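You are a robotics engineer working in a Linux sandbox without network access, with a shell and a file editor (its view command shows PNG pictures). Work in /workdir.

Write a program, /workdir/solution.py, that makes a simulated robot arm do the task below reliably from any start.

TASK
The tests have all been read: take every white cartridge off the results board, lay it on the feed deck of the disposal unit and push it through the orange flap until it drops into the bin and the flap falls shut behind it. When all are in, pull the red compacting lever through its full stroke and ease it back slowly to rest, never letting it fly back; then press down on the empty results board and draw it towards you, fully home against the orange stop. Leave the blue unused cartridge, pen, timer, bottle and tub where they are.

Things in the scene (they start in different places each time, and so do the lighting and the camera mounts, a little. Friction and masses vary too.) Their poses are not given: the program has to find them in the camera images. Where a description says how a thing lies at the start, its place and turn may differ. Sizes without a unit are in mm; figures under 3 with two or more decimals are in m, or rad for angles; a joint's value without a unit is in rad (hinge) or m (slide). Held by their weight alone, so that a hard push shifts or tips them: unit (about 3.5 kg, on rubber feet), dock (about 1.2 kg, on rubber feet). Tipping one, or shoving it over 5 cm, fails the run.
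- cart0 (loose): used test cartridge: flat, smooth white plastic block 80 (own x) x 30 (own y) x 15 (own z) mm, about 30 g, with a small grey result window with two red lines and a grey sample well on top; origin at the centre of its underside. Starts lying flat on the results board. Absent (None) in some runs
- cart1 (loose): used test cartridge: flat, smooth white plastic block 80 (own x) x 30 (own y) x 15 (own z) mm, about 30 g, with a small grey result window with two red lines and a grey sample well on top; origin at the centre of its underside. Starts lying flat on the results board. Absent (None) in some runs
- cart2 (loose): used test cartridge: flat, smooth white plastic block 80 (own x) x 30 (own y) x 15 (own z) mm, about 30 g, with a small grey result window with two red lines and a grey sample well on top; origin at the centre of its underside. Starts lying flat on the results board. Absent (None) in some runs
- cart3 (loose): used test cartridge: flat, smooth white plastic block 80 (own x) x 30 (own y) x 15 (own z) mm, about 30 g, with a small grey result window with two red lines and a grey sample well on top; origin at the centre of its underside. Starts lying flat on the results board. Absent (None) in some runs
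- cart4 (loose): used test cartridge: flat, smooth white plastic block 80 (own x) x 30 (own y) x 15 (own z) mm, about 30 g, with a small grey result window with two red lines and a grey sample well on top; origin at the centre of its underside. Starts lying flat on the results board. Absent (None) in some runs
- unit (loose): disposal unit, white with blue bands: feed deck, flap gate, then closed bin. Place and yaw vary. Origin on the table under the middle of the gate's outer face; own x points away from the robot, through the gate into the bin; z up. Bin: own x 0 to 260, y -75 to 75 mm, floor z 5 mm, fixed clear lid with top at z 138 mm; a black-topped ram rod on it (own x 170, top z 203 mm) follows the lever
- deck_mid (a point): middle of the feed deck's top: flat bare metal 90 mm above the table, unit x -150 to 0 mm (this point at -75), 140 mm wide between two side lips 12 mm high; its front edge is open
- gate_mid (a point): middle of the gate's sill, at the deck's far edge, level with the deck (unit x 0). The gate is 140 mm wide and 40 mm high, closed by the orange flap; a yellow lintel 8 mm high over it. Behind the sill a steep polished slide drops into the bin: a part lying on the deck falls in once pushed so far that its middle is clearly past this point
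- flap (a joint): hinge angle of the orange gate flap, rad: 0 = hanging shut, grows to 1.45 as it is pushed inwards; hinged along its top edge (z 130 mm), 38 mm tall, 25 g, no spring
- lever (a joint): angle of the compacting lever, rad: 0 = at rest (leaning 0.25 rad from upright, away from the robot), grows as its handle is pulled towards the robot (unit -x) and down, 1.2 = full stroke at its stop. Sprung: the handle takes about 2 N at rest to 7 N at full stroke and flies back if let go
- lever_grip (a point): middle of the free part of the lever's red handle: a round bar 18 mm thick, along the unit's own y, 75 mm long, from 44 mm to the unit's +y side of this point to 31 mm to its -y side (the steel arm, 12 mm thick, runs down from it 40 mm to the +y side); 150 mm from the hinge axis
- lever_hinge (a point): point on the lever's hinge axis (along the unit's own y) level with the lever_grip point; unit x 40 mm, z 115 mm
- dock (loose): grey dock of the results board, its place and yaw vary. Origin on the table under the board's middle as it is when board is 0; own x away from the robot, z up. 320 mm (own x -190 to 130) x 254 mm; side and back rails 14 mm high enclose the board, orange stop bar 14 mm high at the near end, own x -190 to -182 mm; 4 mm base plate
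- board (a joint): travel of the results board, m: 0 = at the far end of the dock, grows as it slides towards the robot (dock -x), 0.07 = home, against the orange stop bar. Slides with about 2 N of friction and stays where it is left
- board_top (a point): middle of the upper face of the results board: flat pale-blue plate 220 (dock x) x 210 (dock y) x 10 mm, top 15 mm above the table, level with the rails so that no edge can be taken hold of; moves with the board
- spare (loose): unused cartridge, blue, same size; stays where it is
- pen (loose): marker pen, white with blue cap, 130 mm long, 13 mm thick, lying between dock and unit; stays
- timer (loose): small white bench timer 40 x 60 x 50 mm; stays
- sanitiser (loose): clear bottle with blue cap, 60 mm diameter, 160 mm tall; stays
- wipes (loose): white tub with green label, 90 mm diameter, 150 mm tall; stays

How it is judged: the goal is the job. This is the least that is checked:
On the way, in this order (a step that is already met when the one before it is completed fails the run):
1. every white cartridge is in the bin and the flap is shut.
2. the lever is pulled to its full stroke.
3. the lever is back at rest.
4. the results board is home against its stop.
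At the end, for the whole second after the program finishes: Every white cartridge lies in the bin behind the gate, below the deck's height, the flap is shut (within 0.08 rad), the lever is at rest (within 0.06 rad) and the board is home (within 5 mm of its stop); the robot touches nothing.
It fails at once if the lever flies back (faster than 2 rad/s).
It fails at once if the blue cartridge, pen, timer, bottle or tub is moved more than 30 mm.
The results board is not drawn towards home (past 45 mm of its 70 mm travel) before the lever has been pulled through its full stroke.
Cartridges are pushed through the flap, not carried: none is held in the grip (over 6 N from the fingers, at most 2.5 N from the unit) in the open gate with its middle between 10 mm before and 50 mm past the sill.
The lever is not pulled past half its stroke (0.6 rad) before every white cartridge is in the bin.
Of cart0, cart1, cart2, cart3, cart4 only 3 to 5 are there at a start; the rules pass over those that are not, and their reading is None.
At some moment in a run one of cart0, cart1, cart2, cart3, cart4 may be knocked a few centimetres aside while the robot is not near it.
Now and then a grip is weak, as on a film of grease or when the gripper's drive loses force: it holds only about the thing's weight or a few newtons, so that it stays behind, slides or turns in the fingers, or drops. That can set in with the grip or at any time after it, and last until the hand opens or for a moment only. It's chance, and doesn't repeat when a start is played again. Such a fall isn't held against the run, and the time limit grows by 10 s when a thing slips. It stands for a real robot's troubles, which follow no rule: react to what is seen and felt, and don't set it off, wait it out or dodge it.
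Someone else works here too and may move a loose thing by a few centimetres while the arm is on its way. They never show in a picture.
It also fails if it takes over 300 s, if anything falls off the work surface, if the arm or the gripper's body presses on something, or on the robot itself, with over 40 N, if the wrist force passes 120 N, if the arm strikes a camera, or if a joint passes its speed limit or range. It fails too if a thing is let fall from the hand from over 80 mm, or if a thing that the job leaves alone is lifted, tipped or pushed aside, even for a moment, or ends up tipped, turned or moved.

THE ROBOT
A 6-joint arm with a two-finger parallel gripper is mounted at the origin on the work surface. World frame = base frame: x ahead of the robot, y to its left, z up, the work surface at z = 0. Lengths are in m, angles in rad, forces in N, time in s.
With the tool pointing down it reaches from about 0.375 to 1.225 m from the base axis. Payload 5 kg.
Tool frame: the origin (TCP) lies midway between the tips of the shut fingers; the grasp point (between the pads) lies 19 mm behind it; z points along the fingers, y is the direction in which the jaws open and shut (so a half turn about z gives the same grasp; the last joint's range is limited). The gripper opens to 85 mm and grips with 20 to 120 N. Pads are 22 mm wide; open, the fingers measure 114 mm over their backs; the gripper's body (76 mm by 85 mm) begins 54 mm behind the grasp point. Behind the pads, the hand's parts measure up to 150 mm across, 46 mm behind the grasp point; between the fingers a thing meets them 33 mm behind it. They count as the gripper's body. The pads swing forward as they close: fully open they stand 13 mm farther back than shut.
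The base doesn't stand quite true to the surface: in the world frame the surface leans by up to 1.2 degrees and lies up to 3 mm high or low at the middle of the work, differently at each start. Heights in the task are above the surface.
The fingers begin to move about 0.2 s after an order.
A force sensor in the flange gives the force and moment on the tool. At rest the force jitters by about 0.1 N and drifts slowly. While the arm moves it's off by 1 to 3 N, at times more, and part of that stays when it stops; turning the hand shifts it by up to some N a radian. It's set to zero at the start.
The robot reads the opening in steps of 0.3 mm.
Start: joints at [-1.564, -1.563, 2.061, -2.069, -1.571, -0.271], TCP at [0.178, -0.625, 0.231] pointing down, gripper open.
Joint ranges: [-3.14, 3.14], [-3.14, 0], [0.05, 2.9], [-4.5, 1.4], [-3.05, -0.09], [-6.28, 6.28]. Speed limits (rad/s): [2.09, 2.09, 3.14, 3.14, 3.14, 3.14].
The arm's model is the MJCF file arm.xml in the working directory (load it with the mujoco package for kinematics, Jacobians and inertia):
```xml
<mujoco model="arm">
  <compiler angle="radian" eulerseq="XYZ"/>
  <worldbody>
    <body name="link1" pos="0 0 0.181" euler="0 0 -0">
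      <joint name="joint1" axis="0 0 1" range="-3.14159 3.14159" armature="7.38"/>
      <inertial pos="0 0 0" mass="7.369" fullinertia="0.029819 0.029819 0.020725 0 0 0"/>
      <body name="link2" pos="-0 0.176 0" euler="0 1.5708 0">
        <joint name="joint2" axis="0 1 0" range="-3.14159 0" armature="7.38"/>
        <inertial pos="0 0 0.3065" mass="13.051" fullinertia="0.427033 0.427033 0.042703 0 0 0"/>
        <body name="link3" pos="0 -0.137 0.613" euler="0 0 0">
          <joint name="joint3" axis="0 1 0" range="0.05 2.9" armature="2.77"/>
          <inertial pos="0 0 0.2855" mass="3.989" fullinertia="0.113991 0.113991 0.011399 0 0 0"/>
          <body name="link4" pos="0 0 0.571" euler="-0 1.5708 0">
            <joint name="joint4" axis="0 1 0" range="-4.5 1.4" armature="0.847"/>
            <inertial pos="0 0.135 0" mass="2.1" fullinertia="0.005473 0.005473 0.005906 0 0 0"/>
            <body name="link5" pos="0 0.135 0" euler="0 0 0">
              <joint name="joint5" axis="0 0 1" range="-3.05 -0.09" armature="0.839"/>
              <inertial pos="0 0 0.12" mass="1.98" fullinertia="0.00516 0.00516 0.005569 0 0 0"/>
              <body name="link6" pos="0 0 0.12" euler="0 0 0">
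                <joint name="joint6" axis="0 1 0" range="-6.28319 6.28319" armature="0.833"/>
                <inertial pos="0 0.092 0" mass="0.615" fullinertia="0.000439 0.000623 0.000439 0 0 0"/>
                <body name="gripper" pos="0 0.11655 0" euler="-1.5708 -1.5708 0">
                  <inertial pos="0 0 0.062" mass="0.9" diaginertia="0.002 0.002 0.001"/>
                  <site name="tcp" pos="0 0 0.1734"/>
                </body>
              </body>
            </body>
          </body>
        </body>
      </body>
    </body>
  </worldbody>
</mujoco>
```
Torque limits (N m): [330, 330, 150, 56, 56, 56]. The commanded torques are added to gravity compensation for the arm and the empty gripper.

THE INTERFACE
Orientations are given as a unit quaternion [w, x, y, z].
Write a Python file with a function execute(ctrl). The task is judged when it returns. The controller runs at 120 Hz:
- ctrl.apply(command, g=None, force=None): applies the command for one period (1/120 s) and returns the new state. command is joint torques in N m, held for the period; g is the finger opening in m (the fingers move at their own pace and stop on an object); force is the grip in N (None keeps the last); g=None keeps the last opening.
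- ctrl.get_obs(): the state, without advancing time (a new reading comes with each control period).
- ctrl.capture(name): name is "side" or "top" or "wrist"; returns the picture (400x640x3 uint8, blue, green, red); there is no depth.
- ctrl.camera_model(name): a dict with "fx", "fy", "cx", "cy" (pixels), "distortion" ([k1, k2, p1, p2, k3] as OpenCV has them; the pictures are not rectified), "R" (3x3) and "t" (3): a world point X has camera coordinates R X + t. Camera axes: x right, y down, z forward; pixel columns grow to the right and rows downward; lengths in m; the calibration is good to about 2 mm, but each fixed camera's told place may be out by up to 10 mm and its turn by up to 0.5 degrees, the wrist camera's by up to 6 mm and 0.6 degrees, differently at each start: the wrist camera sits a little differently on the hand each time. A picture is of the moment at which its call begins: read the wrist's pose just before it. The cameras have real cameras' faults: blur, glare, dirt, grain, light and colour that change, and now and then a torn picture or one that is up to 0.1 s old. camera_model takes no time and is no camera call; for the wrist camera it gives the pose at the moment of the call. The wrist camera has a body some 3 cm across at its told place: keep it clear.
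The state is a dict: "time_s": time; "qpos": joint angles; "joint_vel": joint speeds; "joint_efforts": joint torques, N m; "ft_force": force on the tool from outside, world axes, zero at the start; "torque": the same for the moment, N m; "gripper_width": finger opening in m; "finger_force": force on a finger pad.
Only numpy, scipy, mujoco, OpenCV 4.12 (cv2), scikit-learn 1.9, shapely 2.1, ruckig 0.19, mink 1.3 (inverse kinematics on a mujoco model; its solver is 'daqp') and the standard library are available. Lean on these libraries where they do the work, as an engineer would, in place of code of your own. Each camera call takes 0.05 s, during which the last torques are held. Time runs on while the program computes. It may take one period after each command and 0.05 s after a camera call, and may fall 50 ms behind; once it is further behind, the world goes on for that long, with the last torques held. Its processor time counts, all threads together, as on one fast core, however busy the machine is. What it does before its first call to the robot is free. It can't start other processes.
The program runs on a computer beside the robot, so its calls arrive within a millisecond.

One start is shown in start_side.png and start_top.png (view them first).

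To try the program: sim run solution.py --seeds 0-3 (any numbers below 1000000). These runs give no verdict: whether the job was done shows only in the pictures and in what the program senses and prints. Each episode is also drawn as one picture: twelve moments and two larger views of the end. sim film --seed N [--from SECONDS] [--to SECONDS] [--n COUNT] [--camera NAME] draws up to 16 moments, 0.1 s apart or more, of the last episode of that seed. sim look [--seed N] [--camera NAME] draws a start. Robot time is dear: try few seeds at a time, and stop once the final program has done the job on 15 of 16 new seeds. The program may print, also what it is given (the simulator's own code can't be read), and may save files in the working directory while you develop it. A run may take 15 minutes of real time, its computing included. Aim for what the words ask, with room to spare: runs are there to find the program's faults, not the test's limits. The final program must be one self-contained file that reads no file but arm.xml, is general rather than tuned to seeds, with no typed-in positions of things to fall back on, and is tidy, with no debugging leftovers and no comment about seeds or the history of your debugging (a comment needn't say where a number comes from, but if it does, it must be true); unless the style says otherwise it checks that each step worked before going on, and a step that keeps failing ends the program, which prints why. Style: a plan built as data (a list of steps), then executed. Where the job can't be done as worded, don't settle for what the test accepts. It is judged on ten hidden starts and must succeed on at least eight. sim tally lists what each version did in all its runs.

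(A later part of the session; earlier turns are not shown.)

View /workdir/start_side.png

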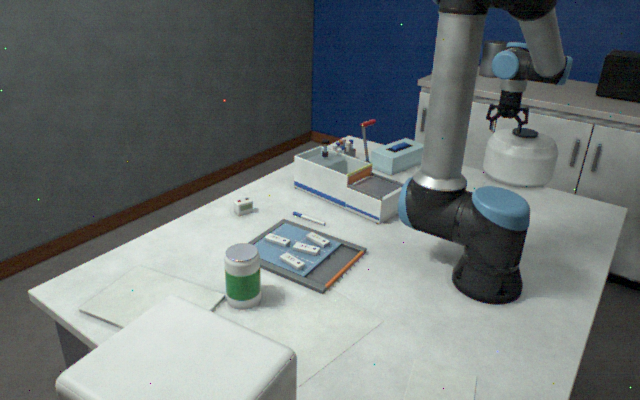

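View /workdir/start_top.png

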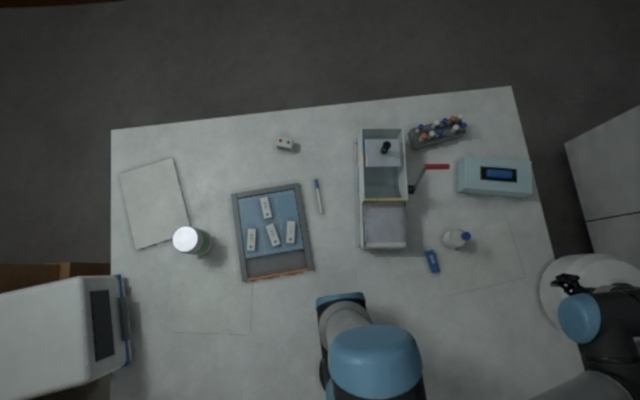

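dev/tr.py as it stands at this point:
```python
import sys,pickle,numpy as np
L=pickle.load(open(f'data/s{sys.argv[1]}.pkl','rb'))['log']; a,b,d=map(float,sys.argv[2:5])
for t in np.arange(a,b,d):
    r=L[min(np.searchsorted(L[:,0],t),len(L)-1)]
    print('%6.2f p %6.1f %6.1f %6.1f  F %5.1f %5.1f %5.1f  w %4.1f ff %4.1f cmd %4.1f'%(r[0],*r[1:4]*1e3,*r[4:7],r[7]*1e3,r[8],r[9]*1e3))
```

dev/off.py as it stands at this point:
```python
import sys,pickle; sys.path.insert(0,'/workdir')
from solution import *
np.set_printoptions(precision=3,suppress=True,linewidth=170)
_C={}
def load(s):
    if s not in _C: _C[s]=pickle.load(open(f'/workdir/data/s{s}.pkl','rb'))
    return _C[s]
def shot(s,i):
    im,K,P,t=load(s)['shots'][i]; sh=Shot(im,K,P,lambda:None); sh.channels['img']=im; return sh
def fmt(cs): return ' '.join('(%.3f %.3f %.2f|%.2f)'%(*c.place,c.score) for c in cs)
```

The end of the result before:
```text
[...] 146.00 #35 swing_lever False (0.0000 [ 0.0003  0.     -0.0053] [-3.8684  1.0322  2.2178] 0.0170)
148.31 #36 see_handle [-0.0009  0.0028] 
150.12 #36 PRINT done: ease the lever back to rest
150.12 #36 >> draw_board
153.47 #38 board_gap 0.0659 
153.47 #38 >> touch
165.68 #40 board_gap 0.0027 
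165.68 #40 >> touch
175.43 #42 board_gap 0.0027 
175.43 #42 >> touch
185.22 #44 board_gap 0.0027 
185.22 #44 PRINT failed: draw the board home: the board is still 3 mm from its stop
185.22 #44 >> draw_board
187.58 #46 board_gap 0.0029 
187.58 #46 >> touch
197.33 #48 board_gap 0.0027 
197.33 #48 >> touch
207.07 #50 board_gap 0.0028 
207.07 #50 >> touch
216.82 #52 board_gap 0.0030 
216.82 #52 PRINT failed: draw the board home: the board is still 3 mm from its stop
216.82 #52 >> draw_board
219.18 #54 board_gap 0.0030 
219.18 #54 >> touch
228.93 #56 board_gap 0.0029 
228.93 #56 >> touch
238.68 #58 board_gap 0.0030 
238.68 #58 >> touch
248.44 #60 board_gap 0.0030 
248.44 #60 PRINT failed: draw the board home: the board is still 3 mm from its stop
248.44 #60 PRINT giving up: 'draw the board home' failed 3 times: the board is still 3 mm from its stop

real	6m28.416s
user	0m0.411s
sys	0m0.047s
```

```bash
cd /workdir; python dev/tr.py 3 135 146.5 0.25;echo; python dev/tr.py 3 157.5 162 0.15; echo; python dev/tr.py 3 160.7 161.5 0.05; echo;python dev/tr.py 3 180 182 0.1; cat > dev/t5.py <<'E'
from off import *
import re
e=[e for e in load(3)['ev'] if 'see_board' in e and '#40' in e][0]; print(e)
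b=Place(*map(float,e[e.rindex('(')+1:e.rindex(')')].split()))
o=[shot(3,i).plan_view('img',b.shifted(-.09,.08),.015,200,.0003) for i in (38,39,40)]
o.append(shot(2,9).channels['img'][:,120:520]); o[-1]=cv2.resize(o[-1],(401,401))
cv2.imwrite('m.png',np.hstack(o))
x=np.arange(-.13,-.1,.001)
for i in (39,40):
  for c in ('orange','blue','light'): print(c,np.median(shot(3,i).sample(c,b.at(x,np.linspace(-.08,.08,33)[:,None],.0145)),0).round(2))
E
python dev/t5.py
```

View /workdir/m.png

```bash
cd /workdir; sim film --seed 3 --from 134 --to 147 --n 8 --camera side
```

View /workdir/pics/film_10_3.png

```text
135.00 p  540.7 -328.7  236.2  F   0.7  -0.1  -0.2  w 55.0 ff  0.0 cmd 55.0
135.25 p  540.7 -328.7  236.2  F   0.6  -0.0  -0.2  w 55.0 ff  0.0 cmd  0.0
135.50 p  540.7 -328.7  236.2  F   0.3  -0.3  -0.3  w 45.4 ff  0.0 cmd  0.0
135.75 p  541.1 -328.6  236.4  F   2.9  -0.1   0.9  w 17.0 ff 26.7 cmd  0.0
136.00 p  540.6 -328.8  236.5  F   4.1   0.6   2.3  w 17.0 ff 26.8 cmd  0.0
136.25 p  531.7 -329.2  238.4  F   6.2  -0.2   0.6  w 17.0 ff 26.7 cmd  0.0
136.50 p  517.7 -330.2  240.4  F   6.9   0.2   3.5  w 17.0 ff 26.7 cmd  0.0
136.75 p  503.4 -331.0  241.0  F   6.8  -0.2   5.1  w 17.0 ff 26.5 cmd  0.0
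137.00 p  489.1 -331.8  240.2  F   5.5  -2.2   8.2  w 17.0 ff 26.5 cmd  0.0
137.25 p  475.1 -332.7  237.8  F   5.7  -2.2   5.3  w 17.0 ff 26.0 cmd  0.0
137.50 p  461.5 -333.5  234.1  F   5.4  -1.0   6.3  w 17.0 ff 25.9 cmd  0.0
137.75 p  448.4 -334.3  228.9  F   6.0  -0.6   5.0  w 17.0 ff 25.4 cmd  0.0
138.00 p  435.8 -335.0  222.5  F   4.3  -0.7   6.3  w 17.0 ff 25.3 cmd  0.0
138.25 p  424.0 -335.7  214.7  F   5.7  -0.7   5.5  w 17.0 ff 24.9 cmd  0.0
138.50 p  413.0 -336.4  205.8  F   5.5  -1.0   5.8  w 17.0 ff 24.7 cmd  0.0
138.75 p  403.2 -336.9  196.0  F   4.9  -1.2   5.2  w 17.0 ff 24.5 cmd  0.0
139.00 p  399.4 -337.1  191.7  F   6.0  -1.3   5.1  w 17.0 ff 24.3 cmd  0.0
139.25 p  399.3 -337.1  191.7  F   6.9  -1.5   4.6  w 17.0 ff 24.3 cmd  0.0
139.50 p  398.3 -337.2  190.5  F   6.8  -0.2   4.5  w 17.0 ff 24.3 cmd  0.0
139.75 p  397.0 -337.3  188.8  F   6.5   0.0   5.3  w 17.0 ff 24.4 cmd  0.0
140.00 p  395.7 -337.4  187.1  F   6.4   0.7   5.3  w 17.0 ff 24.4 cmd  0.0
140.25 p  394.5 -337.4  185.4  F   6.9   0.8   5.5  w 17.0 ff 24.3 cmd  0.0
140.50 p  393.3 -337.5  183.8  F   6.6   0.3   5.5  w 17.0 ff 24.3 cmd  0.0
140.75 p  392.2 -337.7  182.3  F   8.9   1.5   8.5  w 17.0 ff 24.6 cmd  0.0
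141.00 p  391.9 -337.8  181.8  F  13.4   1.7  12.4  w 17.0 ff 24.7 cmd  0.0
141.25 p  391.6 -337.8  181.6  F  16.2   0.6  12.8  w 17.0 ff 24.8 cmd  0.0
141.50 p  393.3 -337.3  184.5  F   8.2  -1.7   2.3  w 17.0 ff 24.6 cmd  0.0
141.75 p  401.2 -337.0  194.7  F   1.6   1.2   3.2  w 17.0 ff 24.9 cmd  0.0
142.00 p  410.3 -336.5  204.4  F   1.6   1.3   0.2  w 17.0 ff 25.1 cmd  0.0
142.25 p  419.9 -336.0  213.0  F   2.0   1.7  -0.5  w 17.0 ff 25.2 cmd  0.0
142.50 p  429.9 -335.6  220.6  F   0.5   2.9  -0.1  w 17.0 ff 25.2 cmd  0.0
142.75 p  440.6 -334.9  227.2  F   1.8   1.9  -1.2  w 17.0 ff 25.2 cmd  0.0
143.00 p  451.7 -334.2  232.8  F   0.7   0.7  -0.1  w 17.0 ff 25.3 cmd  0.0
143.25 p  463.3 -333.6  237.5  F   0.2   1.8   1.4  w 17.0 ff 25.4 cmd  0.0
143.50 p  475.3 -332.9  240.9  F  -0.3   0.0   3.9  w 17.0 ff 25.7 cmd  0.0
143.75 p  487.6 -332.2  243.4  F  -0.2   1.2   0.4  w 17.0 ff 25.3 cmd  0.0
144.00 p  500.0 -331.4  244.6  F  -0.4  -0.0   0.5  w 17.0 ff 25.4 cmd  0.0
144.25 p  512.5 -330.7  244.8  F  -1.0   0.7   0.9  w 17.0 ff 25.4 cmd  0.0
144.50 p  524.9 -330.0  244.0  F  -0.0   1.8   0.1  w 17.0 ff 25.3 cmd  0.0
144.75 p  533.7 -329.5  242.7  F   0.2   1.1   1.6  w 17.0 ff 25.4 cmd  0.0
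145.00 p  534.6 -329.4  242.6  F  -0.3   1.6   1.5  w 17.0 ff 25.4 cmd  0.0
145.25 p  536.6 -329.3  242.2  F  -0.9   0.8   1.1  w 17.0 ff 25.3 cmd  0.0
145.50 p  538.7 -329.1  241.7  F  -0.9   0.6  -0.0  w 17.0 ff 25.3 cmd  0.0
145.75 p  540.9 -329.0  241.3  F  -1.0   0.6   0.1  w 17.0 ff 25.3 cmd  0.0
146.00 p  542.2 -328.9  241.0  F  -3.3   1.0   1.9  w 17.0 ff 25.4 cmd  0.0
146.25 p  542.5 -328.9  241.0  F  -0.5   0.1  -0.1  w 22.9 ff  0.0 cmd 55.0

157.50 p  529.3  297.7   19.8  F  -1.2   0.3   0.1  w  0.0 ff  0.0 cmd  0.0
157.65 p  529.3  297.7   18.6  F  -1.3   0.0   0.2  w  0.0 ff  0.0 cmd  0.0
157.80 p  529.3  297.7   17.4  F  -1.3   0.1  -0.1  w  0.0 ff  0.0 cmd  0.0
157.96 p  529.3  297.7   16.2  F  -0.7   0.3  -0.0  w  0.0 ff  0.0 cmd  0.0
158.11 p  529.3  297.7   14.9  F  -1.7   0.1   0.1  w  0.0 ff  0.0 cmd  0.0
158.26 p  529.3  297.7   13.8  F  -3.7  -0.7   6.9  w  0.0 ff  3.6 cmd  0.0
158.41 p  529.7  297.8   13.7  F  -3.0  -0.4   8.1  w  0.0 ff  4.0 cmd  0.0
158.56 p  529.8  297.8   13.7  F  -3.0  -0.5  10.7  w  0.0 ff  5.4 cmd  0.0
158.71 p  529.8  297.8   13.7  F  -2.4  -0.3  11.7  w  0.0 ff  5.8 cmd  0.0
158.86 p  529.7  297.8   13.7  F  -0.6   0.3  11.0  w  0.0 ff  5.4 cmd  0.0
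159.01 p  529.7  297.8   13.7  F   0.8   0.7  10.9  w  0.0 ff  5.5 cmd  0.0
159.16 p  528.8  297.6   13.7  F   1.4   0.5  11.1  w  0.0 ff  5.6 cmd  0.0
159.31 p  525.3  296.6   13.6  F   1.5   0.5  11.5  w  0.0 ff  5.7 cmd  0.0
159.46 p  521.6  295.5   13.5  F   1.3   0.8  10.3  w  0.0 ff  5.1 cmd  0.0
159.61 p  517.9  294.5   13.5  F   0.8   0.5  10.8  w  0.0 ff  5.4 cmd  0.0
159.76 p  514.2  293.4   13.4  F   0.3   0.0  10.1  w  0.0 ff  5.4 cmd  0.0
159.91 p  510.6  292.4   13.3  F   1.3   0.5   9.7  w  0.0 ff  4.8 cmd  0.0
160.06 p  507.1  291.4   13.2  F   1.5   0.7  10.7  w  0.0 ff  5.2 cmd  0.0
160.21 p  503.4  290.4   13.2  F   0.9   0.4   9.1  w  0.0 ff  4.5 cmd  0.0
160.36 p  499.9  289.4   13.1  F   1.2   0.4   9.9  w  0.0 ff  5.0 cmd  0.0
160.51 p  496.3  288.4   13.0  F   1.2   0.5   9.8  w  0.0 ff  4.9 cmd  0.0
160.66 p  492.7  287.3   12.9  F   1.2   1.5   9.8  w  0.0 ff  5.1 cmd  0.0
160.81 p  489.1  286.3   12.9  F   1.0   1.0  10.1  w  0.0 ff  5.0 cmd  0.0
160.96 p  485.4  285.3   12.8  F   0.8   1.1  10.2  w  0.0 ff  5.0 cmd  0.0
161.11 p  481.8  284.2   12.7  F   0.7   1.0  10.8  w  0.0 ff  5.4 cmd  0.0
161.26 p  478.2  283.2   12.6  F   0.7   1.1  10.4  w  0.0 ff  5.4 cmd  0.0
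161.41 p  474.6  282.2   12.6  F   0.9   1.2   9.7  w  0.0 ff  4.8 cmd  0.0
161.56 p  471.0  281.2   12.5  F   0.8   1.7  10.0  w  0.0 ff  5.0 cmd  0.0
161.71 p  467.4  280.1   12.4  F   0.3   1.6  10.6  w  0.0 ff  5.5 cmd  0.0
161.86 p  464.0  279.2   12.3  F   0.4   1.8  10.4  w  0.0 ff  5.2 cmd  0.0

160.70 p  491.7  287.0   12.9  F   1.1   1.3  10.6  w  0.0 ff  5.2 cmd  0.0
160.75 p  490.5  286.7   12.9  F   0.7   1.2   9.9  w  0.0 ff  5.0 cmd  0.0
160.80 p  489.3  286.4   12.9  F   1.2   1.2   9.4  w  0.0 ff  4.7 cmd  0.0
160.86 p  487.9  286.0   12.8  F   1.1   1.0  10.2  w  0.0 ff  5.0 cmd  0.0
160.91 p  486.7  285.6   12.8  F   1.3   1.2  10.4  w  0.0 ff  4.9 cmd  0.0
160.96 p  485.4  285.3   12.8  F   0.8   1.1  10.2  w  0.0 ff  5.0 cmd  0.0
161.01 p  484.2  284.9   12.8  F   1.5   1.5   9.5  w  0.0 ff  4.7 cmd  0.0
161.06 p  483.0  284.6   12.7  F   0.9   1.3  10.1  w  0.0 ff  5.2 cmd  0.0
161.11 p  481.8  284.2   12.7  F   0.7   1.0  10.8  w  0.0 ff  5.4 cmd  0.0
161.16 p  480.6  283.9   12.7  F   1.0   0.8  10.2  w  0.0 ff  5.2 cmd  0.0
161.21 p  479.4  283.6   12.7  F   1.0   1.1   9.6  w  0.0 ff  5.0 cmd  0.0
161.26 p  478.2  283.2   12.6  F   0.7   1.1  10.4  w  0.0 ff  5.4 cmd  0.0
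161.31 p  477.0  282.9   12.6  F   1.0   1.3   9.7  w  0.0 ff  5.0 cmd  0.0
161.36 p  475.9  282.5   12.6  F   0.6   1.3  10.1  w  0.0 ff  5.0 cmd  0.0
161.41 p  474.6  282.2   12.6  F   0.9   1.2   9.7  w  0.0 ff  4.8 cmd  0.0
161.46 p  473.4  281.9   12.5  F   1.1   1.2   9.9  w  0.0 ff  4.8 cmd  0.0
161.51 p  472.2  281.5   12.5  F   0.6   1.4  10.1  w  0.0 ff  5.0 cmd  0.0

180.00 p  459.1  278.0   14.4  F  -1.0   0.2   0.0  w  0.0 ff  0.0 cmd  0.0
180.10 p  459.1  278.0   13.6  F  -1.0  -0.1  -0.4  w  0.0 ff  0.0 cmd  0.0
180.20 p  459.1  278.0   12.8  F  -1.0   0.1   0.0  w  0.0 ff  0.0 cmd  0.0
180.30 p  459.3  278.0   12.3  F  -2.5   0.1   4.7  w  0.0 ff  1.5 cmd  0.0
180.40 p  459.8  278.1   12.2  F  -3.4  -0.2  11.9  w  0.0 ff  6.0 cmd  0.0
180.50 p  460.1  278.2   12.2  F  -3.7   0.2  15.7  w  0.0 ff  8.0 cmd  0.0
180.60 p  460.1  278.2   12.2  F  -3.4   0.2  18.7  w  0.0 ff  9.3 cmd  0.0
180.70 p  460.1  278.2   12.2  F  -2.0   0.7  18.8  w  0.0 ff  9.4 cmd  0.0
180.80 p  460.1  278.2   12.2  F  -0.2   1.2  18.5  w  0.0 ff  9.2 cmd  0.0
180.90 p  460.0  278.2   12.2  F   0.3   1.2  19.3  w  0.0 ff  9.6 cmd  0.0
181.00 p  459.7  278.1   12.2  F   0.5   1.2  20.4  w  0.0 ff 10.0 cmd  0.0
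181.10 p  459.3  278.0   12.1  F   0.4   1.1  20.2  w  0.0 ff 10.0 cmd  0.0
181.20 p  458.6  277.8   12.2  F   8.5   3.5  13.0  w  0.0 ff  6.3 cmd  0.0
181.30 p  456.7  277.2   12.1  F   8.2   3.0  14.9  w  0.0 ff  7.4 cmd  0.0
181.40 p  455.0  276.7   12.1  F   9.4   3.1  16.6  w  0.0 ff  8.3 cmd  0.0
181.50 p  454.7  276.6   12.1  F  10.7   3.2  18.0  w  0.0 ff  9.1 cmd  0.0
181.60 p  453.2  276.3   12.2  F   0.6   0.3   1.5  w  0.0 ff  0.7 cmd  0.0
181.70 p  449.5  275.4   13.9  F  -1.8  -0.1  -0.8  w  0.0 ff  0.0 cmd  0.0
181.80 p  450.7  275.7   18.6  F  -0.9   0.3   0.1  w  0.0 ff  0.0 cmd  0.0
181.90 p  452.2  276.0   21.3  F  -1.0   0.1  -0.4  w  0.0 ff  0.0 cmd  0.0
165.68 #40 see_board (blue 0.0000 0.0000 0.0150 0.2228 0.2147) (0.4449 0.2738 0.2786)
orange [ 0.01  0.02  0.03  0.04  0.07  0.1   0.16  0.22  0.28  0.34  0.38  0.43  0.46  0.47  0.48  0.47  0.44  0.34  0.23  0.08 -0.04 -0.13 -0.19 -0.23 -0.25 -0.26 -0.25 -0.23
 -0.22 -0.21]
blue [-0.06 -0.06 -0.07 -0.09 -0.13 -0.18 -0.26 -0.35 -0.45 -0.55 -0.64 -0.72 -0.78 -0.8  -0.81 -0.76 -0.7  -0.57 -0.44 -0.27 -0.11  0.02  0.13  0.21  0.25  0.28  0.27  0.26
  0.25  0.24]
light [-0.02 -0.07 -0.13 -0.2  -0.24 -0.27 -0.26 -0.24 -0.18 -0.11 -0.03  0.03  0.09  0.12  0.14  0.12  0.09  0.03 -0.03 -0.08 -0.13 -0.16 -0.18 -0.19 -0.19 -0.2  -0.17 -0.14
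 -0.12 -0.1 ]
orange [ 0.02  0.03  0.05  0.07  0.11  0.17  0.23  0.31  0.37  0.42  0.45  0.46  0.46  0.46  0.45  0.44  0.37  0.26  0.14  0.   -0.09 -0.16 -0.21 -0.24 -0.25 -0.26 -0.25 -0.25
 -0.24 -0.23]
blue [-0.05 -0.07 -0.09 -0.12 -0.18 -0.27 -0.37 -0.49 -0.6  -0.68 -0.73 -0.76 -0.76 -0.75 -0.73 -0.68 -0.6  -0.49 -0.35 -0.19 -0.06  0.08  0.16  0.23  0.26  0.28  0.28  0.27
  0.27  0.26]
light [-0.22 -0.34 -0.43 -0.49 -0.52 -0.5  -0.47 -0.39 -0.3  -0.19 -0.08  0.01  0.07  0.11  0.12  0.09  0.04 -0.04 -0.11 -0.17 -0.2  -0.21 -0.21 -0.21 -0.2  -0.19 -0.18 -0.15
 -0.14 -0.13]
```

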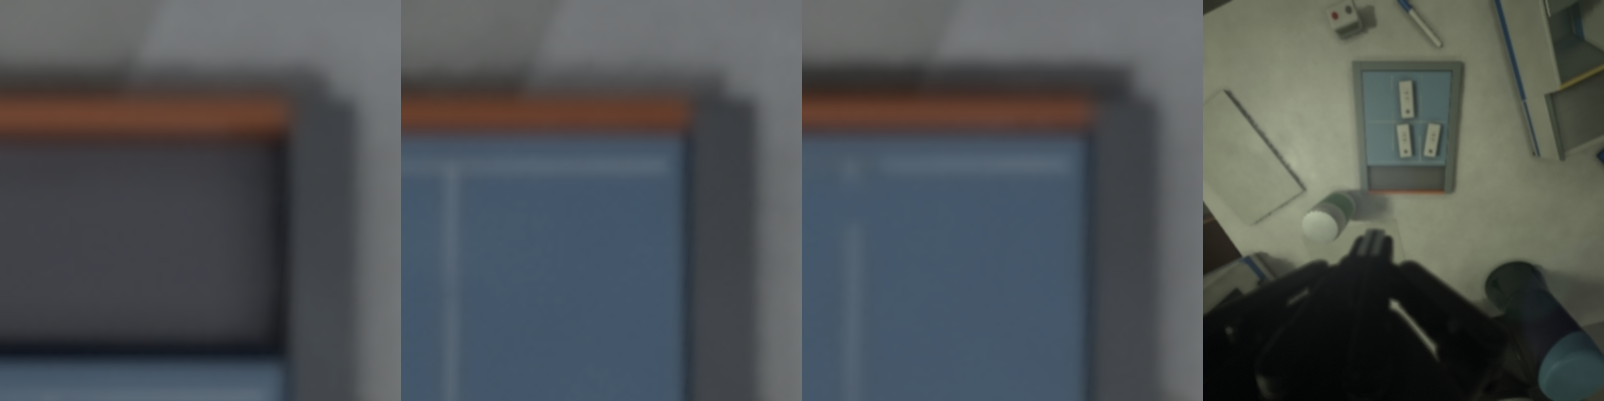

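```text
picture: /workdir/pics/part_0_3.png
```

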